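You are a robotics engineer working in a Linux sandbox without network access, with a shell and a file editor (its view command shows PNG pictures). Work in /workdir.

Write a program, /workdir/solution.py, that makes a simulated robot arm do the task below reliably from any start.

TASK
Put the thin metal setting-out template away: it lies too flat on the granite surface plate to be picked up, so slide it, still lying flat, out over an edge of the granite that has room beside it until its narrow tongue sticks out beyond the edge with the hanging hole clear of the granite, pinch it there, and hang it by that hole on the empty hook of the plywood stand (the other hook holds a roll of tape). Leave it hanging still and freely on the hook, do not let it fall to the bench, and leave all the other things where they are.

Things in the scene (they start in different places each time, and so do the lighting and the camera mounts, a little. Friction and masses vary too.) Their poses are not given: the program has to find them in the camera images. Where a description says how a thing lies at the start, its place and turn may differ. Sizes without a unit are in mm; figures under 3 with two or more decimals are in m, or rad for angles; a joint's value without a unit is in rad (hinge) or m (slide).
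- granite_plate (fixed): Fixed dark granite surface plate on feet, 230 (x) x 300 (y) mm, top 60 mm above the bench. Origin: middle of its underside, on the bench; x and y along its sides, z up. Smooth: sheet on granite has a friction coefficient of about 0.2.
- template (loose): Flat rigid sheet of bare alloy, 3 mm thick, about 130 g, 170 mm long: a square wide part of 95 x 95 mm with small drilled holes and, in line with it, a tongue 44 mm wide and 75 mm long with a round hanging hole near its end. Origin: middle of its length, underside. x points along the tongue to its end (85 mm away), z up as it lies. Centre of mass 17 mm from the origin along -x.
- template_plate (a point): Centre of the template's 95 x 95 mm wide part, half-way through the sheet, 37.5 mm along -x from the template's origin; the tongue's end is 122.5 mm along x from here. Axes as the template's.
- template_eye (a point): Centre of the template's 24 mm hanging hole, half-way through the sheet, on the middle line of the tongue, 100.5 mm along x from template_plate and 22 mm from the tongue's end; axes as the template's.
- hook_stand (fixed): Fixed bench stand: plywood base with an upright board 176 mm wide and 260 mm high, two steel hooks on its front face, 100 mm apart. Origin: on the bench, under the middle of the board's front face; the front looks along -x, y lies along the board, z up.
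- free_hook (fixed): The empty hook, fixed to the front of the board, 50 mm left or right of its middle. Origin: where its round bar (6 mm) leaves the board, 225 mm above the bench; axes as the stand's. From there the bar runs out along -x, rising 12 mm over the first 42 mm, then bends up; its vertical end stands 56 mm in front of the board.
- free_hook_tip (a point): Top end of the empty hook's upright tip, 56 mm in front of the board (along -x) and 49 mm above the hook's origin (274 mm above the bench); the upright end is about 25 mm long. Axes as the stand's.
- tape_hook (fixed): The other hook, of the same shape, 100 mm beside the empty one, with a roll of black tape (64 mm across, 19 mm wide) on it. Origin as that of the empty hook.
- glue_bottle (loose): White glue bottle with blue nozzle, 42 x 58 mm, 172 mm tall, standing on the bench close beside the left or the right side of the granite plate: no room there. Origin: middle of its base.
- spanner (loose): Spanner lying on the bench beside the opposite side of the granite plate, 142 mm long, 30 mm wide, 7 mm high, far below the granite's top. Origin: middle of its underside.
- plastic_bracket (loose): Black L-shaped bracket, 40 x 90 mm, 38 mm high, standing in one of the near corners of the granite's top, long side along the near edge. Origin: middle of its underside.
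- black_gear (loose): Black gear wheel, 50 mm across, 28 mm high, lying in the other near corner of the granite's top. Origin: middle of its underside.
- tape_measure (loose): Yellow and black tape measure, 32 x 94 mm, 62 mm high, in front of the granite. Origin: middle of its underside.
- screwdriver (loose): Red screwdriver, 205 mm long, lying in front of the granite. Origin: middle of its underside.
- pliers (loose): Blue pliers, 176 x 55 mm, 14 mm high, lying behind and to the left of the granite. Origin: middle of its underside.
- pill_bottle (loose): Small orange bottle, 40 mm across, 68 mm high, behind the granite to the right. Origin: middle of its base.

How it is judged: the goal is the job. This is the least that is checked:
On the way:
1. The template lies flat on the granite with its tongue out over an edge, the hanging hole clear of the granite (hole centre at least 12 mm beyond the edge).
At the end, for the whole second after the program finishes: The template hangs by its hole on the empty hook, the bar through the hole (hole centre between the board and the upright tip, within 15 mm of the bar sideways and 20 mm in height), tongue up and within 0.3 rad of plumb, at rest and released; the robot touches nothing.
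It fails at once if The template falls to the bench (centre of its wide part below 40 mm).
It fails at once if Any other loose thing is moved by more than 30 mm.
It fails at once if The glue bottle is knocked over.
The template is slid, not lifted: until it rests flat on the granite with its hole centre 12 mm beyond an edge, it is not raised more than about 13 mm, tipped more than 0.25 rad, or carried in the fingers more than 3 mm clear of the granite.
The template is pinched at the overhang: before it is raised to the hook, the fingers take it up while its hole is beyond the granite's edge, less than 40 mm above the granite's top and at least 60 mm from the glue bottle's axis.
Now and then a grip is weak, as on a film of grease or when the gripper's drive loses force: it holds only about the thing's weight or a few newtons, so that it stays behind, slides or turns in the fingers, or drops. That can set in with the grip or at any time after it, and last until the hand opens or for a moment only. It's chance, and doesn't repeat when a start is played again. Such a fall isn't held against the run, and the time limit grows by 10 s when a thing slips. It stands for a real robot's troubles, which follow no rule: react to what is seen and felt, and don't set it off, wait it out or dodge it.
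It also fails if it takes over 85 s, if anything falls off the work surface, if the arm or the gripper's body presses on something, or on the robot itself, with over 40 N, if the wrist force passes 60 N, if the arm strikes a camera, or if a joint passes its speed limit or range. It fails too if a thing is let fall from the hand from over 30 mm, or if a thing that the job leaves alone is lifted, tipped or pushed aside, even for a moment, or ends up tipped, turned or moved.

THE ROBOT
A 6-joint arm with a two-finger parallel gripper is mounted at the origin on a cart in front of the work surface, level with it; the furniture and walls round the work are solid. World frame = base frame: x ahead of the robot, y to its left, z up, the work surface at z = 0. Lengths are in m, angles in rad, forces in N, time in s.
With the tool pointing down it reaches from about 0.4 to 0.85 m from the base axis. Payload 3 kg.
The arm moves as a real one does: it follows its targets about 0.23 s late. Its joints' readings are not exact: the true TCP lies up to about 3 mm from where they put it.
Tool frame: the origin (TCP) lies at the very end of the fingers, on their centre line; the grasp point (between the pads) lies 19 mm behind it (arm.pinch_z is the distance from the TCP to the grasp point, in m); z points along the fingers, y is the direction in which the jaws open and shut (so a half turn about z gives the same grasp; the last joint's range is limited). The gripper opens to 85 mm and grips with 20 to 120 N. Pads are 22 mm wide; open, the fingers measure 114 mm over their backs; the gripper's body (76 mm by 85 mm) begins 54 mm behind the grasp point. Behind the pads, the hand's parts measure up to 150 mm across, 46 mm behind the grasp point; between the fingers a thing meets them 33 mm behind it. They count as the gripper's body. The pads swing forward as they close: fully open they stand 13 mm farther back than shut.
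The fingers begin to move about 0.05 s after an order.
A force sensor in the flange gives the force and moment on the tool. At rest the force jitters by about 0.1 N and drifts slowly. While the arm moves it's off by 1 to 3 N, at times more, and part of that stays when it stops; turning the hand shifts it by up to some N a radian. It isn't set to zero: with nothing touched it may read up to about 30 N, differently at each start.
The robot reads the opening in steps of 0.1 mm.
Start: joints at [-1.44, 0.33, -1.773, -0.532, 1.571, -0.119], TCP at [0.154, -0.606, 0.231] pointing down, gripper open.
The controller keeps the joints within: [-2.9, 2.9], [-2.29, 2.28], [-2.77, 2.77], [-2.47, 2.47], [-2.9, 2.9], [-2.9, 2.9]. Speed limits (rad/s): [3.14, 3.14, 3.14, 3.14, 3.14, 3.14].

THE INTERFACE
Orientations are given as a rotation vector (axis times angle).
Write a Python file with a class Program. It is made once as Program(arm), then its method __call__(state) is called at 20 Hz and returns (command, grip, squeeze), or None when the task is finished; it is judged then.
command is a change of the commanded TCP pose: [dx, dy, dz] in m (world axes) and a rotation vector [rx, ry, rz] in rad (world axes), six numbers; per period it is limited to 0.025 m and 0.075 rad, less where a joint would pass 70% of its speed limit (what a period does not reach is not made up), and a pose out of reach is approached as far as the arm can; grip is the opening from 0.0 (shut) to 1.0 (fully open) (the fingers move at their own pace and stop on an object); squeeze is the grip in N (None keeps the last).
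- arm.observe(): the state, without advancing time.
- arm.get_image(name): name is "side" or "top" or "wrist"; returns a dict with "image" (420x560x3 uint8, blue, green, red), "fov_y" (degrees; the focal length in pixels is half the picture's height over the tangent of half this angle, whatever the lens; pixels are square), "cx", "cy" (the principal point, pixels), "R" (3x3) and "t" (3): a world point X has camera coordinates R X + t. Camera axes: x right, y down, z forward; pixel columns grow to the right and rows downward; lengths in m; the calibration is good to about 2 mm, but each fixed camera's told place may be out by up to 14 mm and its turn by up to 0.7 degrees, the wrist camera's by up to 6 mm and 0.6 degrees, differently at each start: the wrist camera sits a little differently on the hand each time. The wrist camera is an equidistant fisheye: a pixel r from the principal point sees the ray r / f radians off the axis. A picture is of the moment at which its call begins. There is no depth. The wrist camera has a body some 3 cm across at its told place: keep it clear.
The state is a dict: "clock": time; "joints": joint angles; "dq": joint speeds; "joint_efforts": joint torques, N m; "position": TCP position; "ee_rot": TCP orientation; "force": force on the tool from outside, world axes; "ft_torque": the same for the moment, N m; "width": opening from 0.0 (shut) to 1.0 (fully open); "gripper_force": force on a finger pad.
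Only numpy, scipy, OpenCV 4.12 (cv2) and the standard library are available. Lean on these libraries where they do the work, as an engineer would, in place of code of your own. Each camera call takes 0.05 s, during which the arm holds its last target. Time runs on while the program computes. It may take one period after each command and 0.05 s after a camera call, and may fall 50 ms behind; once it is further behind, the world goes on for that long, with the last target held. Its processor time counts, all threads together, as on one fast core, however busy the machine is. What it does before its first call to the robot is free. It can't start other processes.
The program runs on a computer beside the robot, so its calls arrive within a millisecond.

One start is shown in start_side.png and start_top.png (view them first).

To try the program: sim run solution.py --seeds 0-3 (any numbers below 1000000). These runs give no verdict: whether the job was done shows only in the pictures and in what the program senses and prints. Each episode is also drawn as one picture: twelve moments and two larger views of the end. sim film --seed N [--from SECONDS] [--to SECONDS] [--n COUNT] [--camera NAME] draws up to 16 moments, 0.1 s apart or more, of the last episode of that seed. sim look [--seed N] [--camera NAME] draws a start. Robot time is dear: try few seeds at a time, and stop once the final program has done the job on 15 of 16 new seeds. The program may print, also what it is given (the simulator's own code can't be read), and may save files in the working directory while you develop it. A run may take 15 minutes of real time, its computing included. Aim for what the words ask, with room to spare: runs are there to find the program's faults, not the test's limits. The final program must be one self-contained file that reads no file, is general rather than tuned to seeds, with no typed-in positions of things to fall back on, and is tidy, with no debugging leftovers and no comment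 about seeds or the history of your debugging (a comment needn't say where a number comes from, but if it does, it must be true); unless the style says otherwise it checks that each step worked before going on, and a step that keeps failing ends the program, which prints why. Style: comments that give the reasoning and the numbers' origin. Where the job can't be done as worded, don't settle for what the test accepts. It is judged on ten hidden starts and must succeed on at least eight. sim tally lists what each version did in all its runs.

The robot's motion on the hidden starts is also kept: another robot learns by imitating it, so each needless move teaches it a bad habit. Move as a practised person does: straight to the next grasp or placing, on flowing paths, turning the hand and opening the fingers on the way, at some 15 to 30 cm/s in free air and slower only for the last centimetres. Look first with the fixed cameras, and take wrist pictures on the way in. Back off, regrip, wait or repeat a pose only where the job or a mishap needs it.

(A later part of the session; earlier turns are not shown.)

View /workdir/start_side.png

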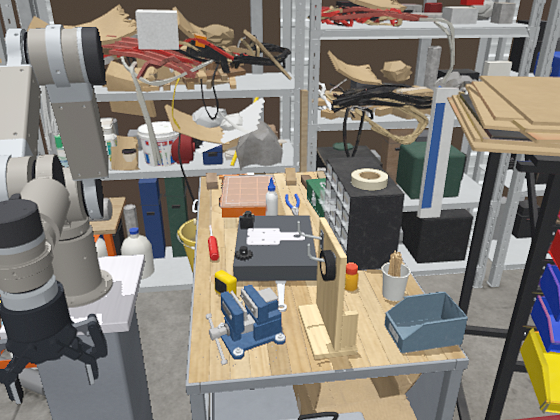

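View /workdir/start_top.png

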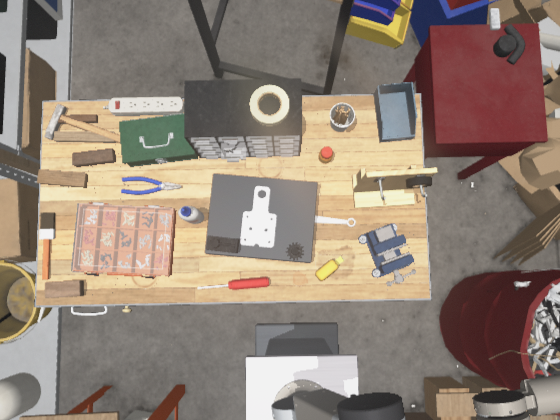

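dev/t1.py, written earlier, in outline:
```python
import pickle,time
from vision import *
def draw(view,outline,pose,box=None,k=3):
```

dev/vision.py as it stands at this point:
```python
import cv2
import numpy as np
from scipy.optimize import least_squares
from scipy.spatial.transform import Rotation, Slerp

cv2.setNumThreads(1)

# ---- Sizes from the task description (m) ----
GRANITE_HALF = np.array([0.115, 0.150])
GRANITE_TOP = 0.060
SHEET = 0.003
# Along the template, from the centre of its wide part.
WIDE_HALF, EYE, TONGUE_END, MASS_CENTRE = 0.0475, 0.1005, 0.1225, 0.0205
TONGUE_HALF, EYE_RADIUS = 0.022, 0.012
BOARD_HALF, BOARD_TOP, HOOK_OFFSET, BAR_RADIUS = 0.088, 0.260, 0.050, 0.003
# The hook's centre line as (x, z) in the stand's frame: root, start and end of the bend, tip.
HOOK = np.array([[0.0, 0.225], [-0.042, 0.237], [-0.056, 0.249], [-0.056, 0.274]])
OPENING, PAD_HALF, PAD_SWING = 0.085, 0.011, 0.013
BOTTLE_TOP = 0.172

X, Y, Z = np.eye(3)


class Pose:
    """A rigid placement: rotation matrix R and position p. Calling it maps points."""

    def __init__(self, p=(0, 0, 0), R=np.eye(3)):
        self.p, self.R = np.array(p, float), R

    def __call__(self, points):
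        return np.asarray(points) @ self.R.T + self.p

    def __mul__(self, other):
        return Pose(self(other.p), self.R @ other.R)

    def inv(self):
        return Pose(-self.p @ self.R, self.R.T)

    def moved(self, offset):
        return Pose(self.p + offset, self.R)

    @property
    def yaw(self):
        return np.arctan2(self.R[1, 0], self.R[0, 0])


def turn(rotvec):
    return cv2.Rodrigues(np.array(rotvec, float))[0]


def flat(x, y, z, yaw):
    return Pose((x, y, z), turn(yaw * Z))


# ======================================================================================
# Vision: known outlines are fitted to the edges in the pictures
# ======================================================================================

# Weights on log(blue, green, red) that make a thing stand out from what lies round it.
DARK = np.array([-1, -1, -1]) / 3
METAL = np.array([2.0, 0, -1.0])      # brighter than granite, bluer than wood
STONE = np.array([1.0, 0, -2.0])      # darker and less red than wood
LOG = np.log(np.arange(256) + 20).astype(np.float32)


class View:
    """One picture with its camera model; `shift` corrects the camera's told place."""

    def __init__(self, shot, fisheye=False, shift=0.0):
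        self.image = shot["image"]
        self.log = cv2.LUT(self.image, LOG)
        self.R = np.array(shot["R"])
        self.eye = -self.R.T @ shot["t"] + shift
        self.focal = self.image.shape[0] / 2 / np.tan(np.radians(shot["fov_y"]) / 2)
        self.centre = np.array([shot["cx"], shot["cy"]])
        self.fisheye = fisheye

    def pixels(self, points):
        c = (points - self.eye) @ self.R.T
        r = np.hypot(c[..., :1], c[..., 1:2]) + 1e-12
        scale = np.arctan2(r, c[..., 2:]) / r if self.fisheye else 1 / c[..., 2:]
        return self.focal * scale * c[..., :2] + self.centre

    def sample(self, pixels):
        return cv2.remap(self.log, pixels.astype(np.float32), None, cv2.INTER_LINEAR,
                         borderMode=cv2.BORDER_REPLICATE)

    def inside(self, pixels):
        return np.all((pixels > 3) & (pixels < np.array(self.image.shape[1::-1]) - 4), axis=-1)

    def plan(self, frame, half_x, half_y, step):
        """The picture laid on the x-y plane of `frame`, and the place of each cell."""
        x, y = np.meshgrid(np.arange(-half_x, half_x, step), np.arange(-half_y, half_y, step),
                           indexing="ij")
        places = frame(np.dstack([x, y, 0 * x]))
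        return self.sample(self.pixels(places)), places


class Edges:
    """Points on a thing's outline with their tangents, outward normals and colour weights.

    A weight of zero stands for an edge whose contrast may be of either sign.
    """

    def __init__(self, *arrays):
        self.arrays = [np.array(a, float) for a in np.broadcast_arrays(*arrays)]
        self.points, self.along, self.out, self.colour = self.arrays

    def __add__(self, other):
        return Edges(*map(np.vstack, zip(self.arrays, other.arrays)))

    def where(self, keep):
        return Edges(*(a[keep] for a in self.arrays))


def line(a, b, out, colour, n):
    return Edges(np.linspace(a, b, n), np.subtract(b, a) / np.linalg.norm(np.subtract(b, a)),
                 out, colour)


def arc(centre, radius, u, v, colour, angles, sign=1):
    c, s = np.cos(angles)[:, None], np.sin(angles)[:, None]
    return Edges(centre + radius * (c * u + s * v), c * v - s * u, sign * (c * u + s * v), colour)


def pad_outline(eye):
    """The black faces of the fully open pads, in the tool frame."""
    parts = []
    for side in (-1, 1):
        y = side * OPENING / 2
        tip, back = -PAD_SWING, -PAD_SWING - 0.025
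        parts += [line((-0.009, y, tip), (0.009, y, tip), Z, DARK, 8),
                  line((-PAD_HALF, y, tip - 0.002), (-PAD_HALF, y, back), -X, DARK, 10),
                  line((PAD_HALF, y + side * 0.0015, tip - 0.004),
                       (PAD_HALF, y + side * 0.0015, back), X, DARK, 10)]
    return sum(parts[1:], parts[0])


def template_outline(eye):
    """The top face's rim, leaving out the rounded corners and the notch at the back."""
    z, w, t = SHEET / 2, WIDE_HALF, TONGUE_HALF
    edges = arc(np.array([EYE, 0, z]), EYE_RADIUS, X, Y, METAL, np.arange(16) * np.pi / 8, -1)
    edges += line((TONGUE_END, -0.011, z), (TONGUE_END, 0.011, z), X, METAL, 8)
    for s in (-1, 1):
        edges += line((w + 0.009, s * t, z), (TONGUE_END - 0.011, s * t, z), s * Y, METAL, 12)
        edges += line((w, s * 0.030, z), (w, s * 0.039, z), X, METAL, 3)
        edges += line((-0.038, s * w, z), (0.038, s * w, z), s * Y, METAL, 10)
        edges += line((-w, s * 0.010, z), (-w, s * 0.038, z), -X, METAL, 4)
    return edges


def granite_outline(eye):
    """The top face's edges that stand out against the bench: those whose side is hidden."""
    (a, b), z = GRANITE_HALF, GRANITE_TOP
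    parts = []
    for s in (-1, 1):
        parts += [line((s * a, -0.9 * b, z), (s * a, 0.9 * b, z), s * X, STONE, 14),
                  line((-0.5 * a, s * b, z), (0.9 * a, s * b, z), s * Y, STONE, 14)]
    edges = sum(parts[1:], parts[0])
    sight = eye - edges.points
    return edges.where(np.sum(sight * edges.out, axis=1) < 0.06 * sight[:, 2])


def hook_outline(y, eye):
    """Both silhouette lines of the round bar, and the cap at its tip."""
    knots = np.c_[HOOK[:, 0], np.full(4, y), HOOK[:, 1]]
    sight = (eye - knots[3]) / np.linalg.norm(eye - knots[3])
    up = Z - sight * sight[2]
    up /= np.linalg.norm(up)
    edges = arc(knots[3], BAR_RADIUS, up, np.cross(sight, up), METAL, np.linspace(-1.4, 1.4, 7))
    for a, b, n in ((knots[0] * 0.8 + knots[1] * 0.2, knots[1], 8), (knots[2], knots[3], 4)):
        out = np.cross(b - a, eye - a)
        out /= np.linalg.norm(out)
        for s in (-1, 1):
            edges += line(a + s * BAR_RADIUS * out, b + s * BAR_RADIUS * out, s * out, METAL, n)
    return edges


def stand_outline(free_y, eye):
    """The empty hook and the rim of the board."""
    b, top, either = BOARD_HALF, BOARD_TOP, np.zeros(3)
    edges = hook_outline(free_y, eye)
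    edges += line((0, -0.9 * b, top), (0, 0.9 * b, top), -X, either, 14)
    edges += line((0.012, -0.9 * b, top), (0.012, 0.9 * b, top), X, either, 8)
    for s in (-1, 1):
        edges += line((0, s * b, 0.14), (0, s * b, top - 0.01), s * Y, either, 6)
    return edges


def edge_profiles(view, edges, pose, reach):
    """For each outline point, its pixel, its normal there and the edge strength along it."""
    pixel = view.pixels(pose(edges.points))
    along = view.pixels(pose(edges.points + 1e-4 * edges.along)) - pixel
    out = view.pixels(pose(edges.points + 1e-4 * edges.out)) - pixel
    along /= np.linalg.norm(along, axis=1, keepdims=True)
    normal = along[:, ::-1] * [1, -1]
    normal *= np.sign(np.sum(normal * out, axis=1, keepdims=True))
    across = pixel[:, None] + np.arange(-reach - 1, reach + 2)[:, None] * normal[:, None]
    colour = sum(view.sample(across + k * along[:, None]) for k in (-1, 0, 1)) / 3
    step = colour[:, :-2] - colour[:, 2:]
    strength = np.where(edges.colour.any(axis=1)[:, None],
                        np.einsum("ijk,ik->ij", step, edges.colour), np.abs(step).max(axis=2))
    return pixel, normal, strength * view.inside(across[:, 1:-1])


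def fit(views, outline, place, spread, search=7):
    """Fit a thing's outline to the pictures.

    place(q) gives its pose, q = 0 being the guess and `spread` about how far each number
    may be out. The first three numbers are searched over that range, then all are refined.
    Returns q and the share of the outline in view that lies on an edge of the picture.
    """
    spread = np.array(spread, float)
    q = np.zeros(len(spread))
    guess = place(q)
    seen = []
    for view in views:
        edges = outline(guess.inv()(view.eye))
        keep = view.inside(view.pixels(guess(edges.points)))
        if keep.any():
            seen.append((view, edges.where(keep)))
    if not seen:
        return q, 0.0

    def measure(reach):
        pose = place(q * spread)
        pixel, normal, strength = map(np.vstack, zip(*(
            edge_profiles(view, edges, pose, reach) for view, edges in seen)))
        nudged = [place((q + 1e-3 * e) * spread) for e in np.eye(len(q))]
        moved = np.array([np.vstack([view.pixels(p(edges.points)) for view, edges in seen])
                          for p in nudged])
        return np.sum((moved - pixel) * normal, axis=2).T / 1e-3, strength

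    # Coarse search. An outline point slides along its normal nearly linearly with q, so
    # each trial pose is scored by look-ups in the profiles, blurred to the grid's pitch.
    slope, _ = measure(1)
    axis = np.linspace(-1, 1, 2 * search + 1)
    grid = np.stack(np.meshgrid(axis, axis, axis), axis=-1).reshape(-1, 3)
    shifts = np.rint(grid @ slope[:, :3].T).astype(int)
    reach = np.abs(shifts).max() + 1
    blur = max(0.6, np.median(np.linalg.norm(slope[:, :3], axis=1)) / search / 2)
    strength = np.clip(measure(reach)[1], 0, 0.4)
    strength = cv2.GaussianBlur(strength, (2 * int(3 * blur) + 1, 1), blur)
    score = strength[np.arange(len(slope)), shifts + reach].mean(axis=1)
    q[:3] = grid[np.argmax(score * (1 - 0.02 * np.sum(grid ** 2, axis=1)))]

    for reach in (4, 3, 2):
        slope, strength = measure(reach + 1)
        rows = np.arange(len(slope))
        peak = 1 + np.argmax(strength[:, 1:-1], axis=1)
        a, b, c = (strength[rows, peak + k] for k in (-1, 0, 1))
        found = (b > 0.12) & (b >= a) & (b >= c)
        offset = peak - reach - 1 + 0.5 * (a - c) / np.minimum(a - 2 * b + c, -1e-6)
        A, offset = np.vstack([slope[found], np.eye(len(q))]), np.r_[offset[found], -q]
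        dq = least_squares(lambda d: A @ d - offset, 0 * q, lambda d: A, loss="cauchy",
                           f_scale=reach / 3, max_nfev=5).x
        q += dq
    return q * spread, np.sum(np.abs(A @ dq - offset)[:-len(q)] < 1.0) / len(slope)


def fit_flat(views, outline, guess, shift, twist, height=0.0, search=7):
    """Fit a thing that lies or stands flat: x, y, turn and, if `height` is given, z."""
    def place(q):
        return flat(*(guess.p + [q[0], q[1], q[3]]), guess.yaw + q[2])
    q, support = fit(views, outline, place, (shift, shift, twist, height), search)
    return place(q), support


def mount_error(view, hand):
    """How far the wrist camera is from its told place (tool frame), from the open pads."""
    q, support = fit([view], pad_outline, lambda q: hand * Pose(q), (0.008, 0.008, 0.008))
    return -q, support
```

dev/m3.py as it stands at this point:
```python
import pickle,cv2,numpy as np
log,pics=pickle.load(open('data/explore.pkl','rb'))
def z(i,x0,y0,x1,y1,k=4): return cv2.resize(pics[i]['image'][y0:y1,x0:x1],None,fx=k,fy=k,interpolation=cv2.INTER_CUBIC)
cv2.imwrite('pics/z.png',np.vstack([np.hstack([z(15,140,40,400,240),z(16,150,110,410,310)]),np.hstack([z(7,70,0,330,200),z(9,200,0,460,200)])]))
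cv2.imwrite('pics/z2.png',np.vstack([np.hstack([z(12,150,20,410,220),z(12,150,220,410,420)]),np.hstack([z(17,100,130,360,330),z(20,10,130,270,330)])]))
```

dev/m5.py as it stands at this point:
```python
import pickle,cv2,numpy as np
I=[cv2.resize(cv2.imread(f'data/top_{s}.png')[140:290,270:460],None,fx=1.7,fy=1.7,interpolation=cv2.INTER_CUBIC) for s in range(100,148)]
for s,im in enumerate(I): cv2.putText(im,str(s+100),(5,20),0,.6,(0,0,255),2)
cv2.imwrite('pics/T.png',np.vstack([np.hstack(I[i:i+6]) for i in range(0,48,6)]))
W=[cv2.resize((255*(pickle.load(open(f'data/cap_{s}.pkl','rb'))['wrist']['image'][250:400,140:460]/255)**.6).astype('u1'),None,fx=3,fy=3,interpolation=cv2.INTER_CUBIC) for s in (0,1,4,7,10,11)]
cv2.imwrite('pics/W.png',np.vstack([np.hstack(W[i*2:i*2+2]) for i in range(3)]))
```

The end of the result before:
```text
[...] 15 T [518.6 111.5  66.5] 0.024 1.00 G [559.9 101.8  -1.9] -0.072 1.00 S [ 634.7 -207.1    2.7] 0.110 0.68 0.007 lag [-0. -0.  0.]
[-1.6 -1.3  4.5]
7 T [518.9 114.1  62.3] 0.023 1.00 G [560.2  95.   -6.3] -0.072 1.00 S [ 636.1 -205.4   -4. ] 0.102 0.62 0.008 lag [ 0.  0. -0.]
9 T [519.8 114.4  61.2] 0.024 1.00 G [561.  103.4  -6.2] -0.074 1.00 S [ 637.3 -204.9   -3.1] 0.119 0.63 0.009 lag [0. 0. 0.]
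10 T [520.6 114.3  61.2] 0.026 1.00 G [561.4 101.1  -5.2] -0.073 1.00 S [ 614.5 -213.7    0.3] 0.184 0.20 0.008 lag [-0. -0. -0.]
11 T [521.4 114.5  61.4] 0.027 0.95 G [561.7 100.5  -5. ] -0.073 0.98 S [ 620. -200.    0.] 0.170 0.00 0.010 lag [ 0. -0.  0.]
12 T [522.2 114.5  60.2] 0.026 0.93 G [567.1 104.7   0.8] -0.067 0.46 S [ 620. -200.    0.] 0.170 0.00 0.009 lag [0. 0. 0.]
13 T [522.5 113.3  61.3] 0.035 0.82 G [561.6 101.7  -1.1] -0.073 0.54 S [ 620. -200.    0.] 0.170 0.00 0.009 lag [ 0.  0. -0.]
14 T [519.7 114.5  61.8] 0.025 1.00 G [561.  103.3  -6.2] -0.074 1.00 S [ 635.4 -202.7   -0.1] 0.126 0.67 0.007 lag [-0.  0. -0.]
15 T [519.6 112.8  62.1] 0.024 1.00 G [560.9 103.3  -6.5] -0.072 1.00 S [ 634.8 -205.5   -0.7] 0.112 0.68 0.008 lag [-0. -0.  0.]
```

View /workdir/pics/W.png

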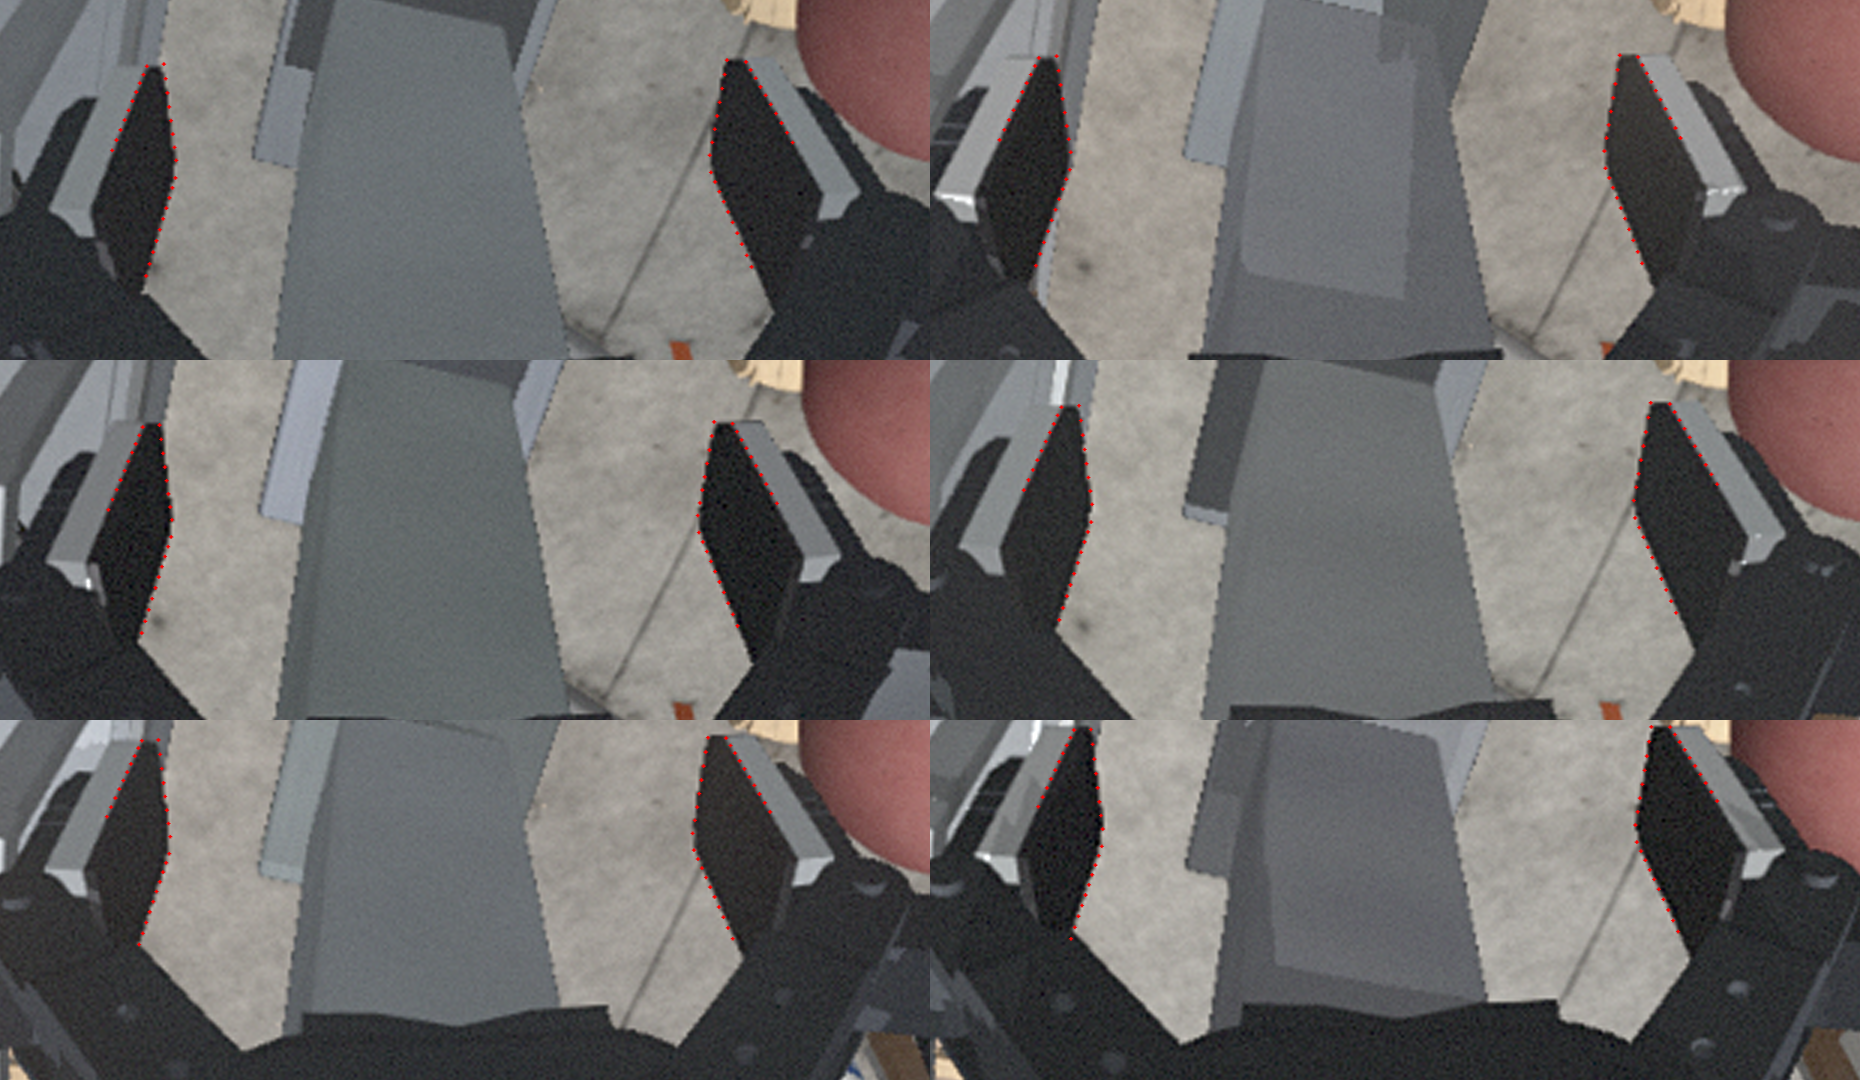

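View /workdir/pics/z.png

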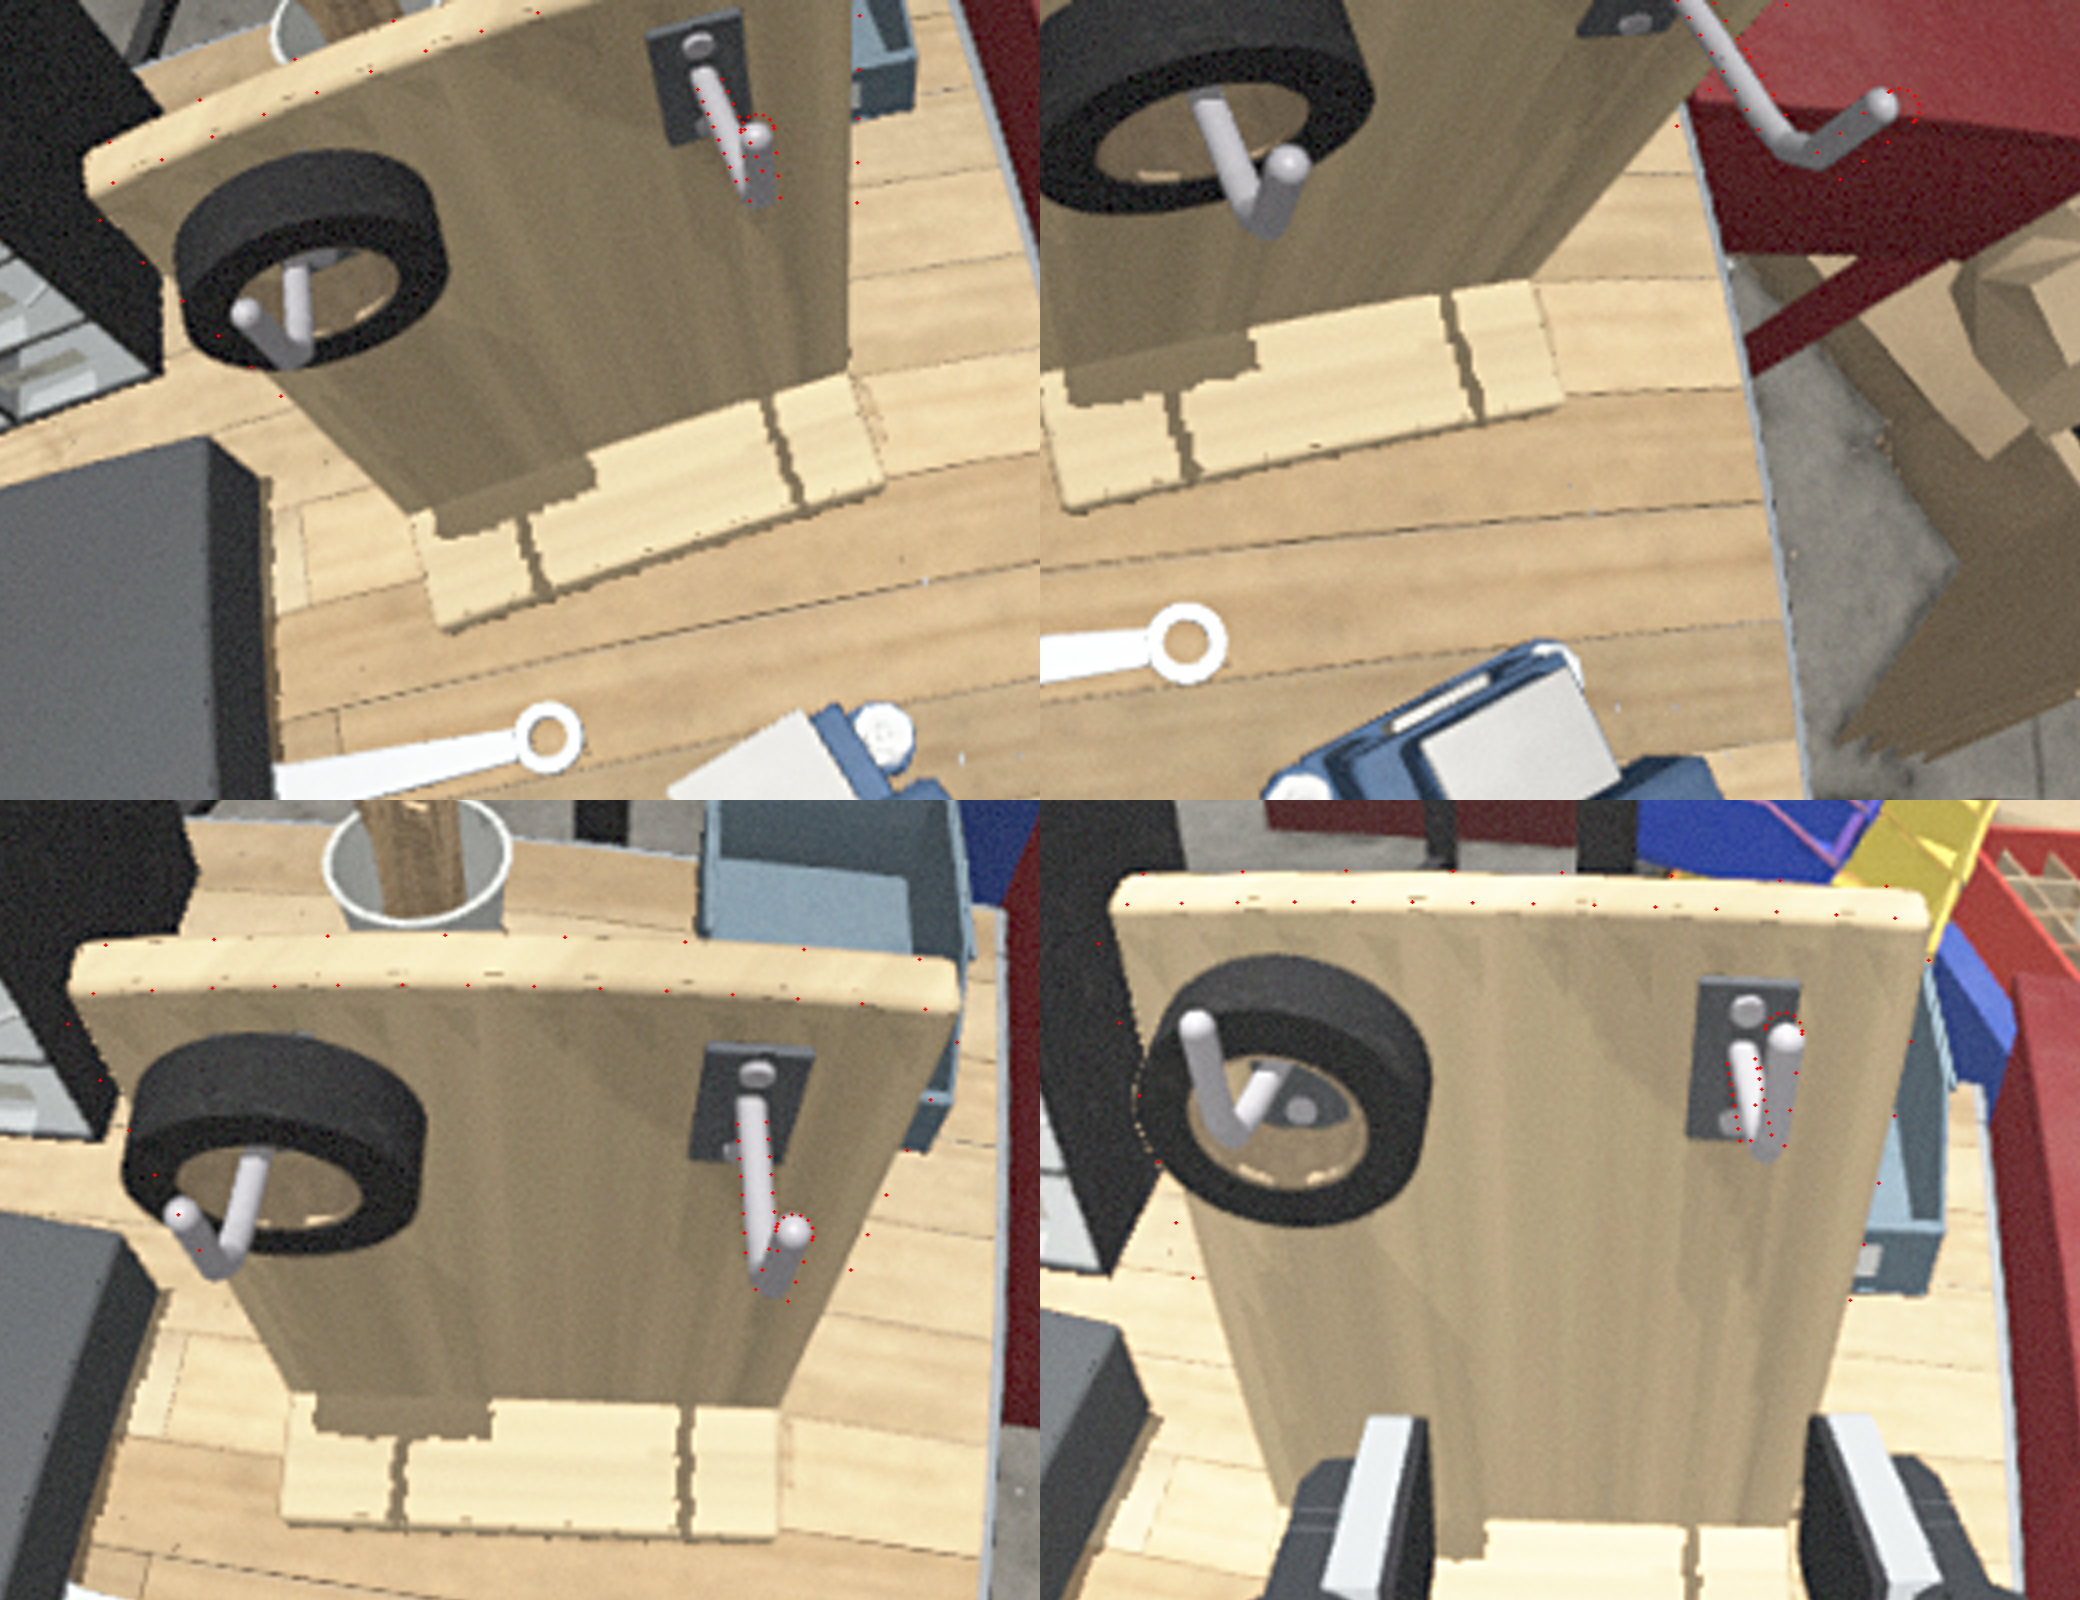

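```bash
cd /workdir; python3 - <<'E'
s=open('dev/vision.py').read()
s=s.replace('''LOG = np.log(np.arange(256) + 20).astype(np.float32)
''','')
s=s.replace('''        self.log = cv2.LUT(self.image, LOG)
''','''        self.colour = self.image.astype(np.float32) + 20      # the offset tames noise in black
''')
s=s.replace("cv2.remap(self.log,","cv2.remap(self.colour,")
s=s.replace("    step = colour[:, :-2] - colour[:, 2:]\n","    step = (colour[:, :-2] - colour[:, 2:]) / cv2.blur(colour, (21, 1))[:, 1:-1]\n")
open('dev/vision.py','w').write(s)
E
cat > dev/ba.py <<'E'
import pickle,time
from t1 import *
import vision
log,pics=pickle.load(open('data/explore.pkl','rb'))
h=tcp(log[0]); m,_=mount_error(View(pics[2],True),h); print('pads',m*1000)
print(np.mean([mount_error(View(d['wrist'],True),tcp(d['state']))[0] for d in [pickle.load(open(f'data/cap_{s}.pkl','rb')) for s in range(12)]],0)*1000)
ids=(7,8,9,10,11,12,13,14,15,16,19)
V0={i:View(pics[i],True) for i in ids}; H={i:tcp(pics[i]['st']) for i in ids}
import copy
def view(i,x):
    v=copy.copy(V0[i]); v.eye=v.eye+H[i].R@x[:3]; v.R=turn(x[3:6])@v.R; v.focal*=1+x[6]; return v
def objs(x):
    vision.HOOK[:]=[[0,.225+x[19]],[-.042,.237+x[20]],[-.056+x[21],.249],[-.056+x[21],.274+x[22]]]; vision.BOARD_HALF=.088+x[23]
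    vision.GRANITE_HALF[:]=[.115+x[24],.15+x[24]]; vision.BOARD_TOP=.26+x[25]
    return [(template_outline,flat(*x[7:11])),(granite_outline,flat(*x[11:15])),(lambda e:stand_outline(-.05,e)+hook_outline(.05,e).where(np.r_[0:7,23:31]),flat(*x[15:19]))]
x=np.r_[m,0,0,0,0,.521,.114,.0615,.025,.561,.101,-.003,-.073,.635,-.205,-.002,.115,np.zeros(7)]
for it,reach in enumerate((5,4,3,3,2,2)):
    M=[]
    for i in ids:
        v=view(i,x)
        for k,(o,p) in enumerate(objs(x)):
            e=o(p.inv()(v.eye)); px,n,s=edge_profiles(v,e,p,reach+1); r=np.arange(len(s)); pk=1+np.argmax(s[:,1:-1],1); a,b,c=(s[r,pk+j] for j in(-1,0,1))
            f=(b>.15)&(b>=a)&(b>=c); off=pk-reach-1+.5*(a-c)/np.minimum(a-2*b+c,-1e-6)
            if f.sum()>8: M.append((i,k,p.inv()(v.eye),f,px+n*off[:,None],n))
    def res(x):
        O=objs(x); out=[]
        for i,k,eye,f,u,n in M:
            o,p=O[k]; out.append(np.sum((view(i,x).pixels(p(o(eye).points))-u)*n,1)[f])
        return np.concatenate(out+[x[19:]/.004,[(x[9]-.0615-x[13])/.0005,(x[17]-x[13])/.0005]])
    r=least_squares(res,x,loss='cauchy',f_scale=.7,x_scale=.001,max_nfev=8); x=r.x
print('mount',x[:7]*1000,'\nobjs',x[7:19]*1000,'\nshape',x[19:]*1000,np.median(np.abs(r.fun)))
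I=[]
for i,b in ((7,(70,0,330,200)),(9,(260,0,520,200)),(15,(140,40,400,240)),(16,(150,110,410,310))):
    I.append(draw(view(i,x),*objs(x)[2],b,4))
cv2.imwrite('pics/z.png',np.vstack([np.hstack(I[:2]),np.hstack(I[2:])]))
E
OMP_NUM_THREADS=1 python3 dev/ba.py
```

View /workdir/pics/z.png

```text
pads [-1.7 -1.3  4.2]
[-0.  -1.   1.9]
mount [-2.  -0.4 -0.  -6.3  1.4 -7.5  4.9] 
objs [ 522.6  113.9   63.    20.6  563.1   99.5   -0.4  -79.6  638.4 -207.1   -0.5  104.6] 
shape [-1.8  0.  -1.7 -3.2  0.1 -0.7 -2.6] 0.1958703017148677
```

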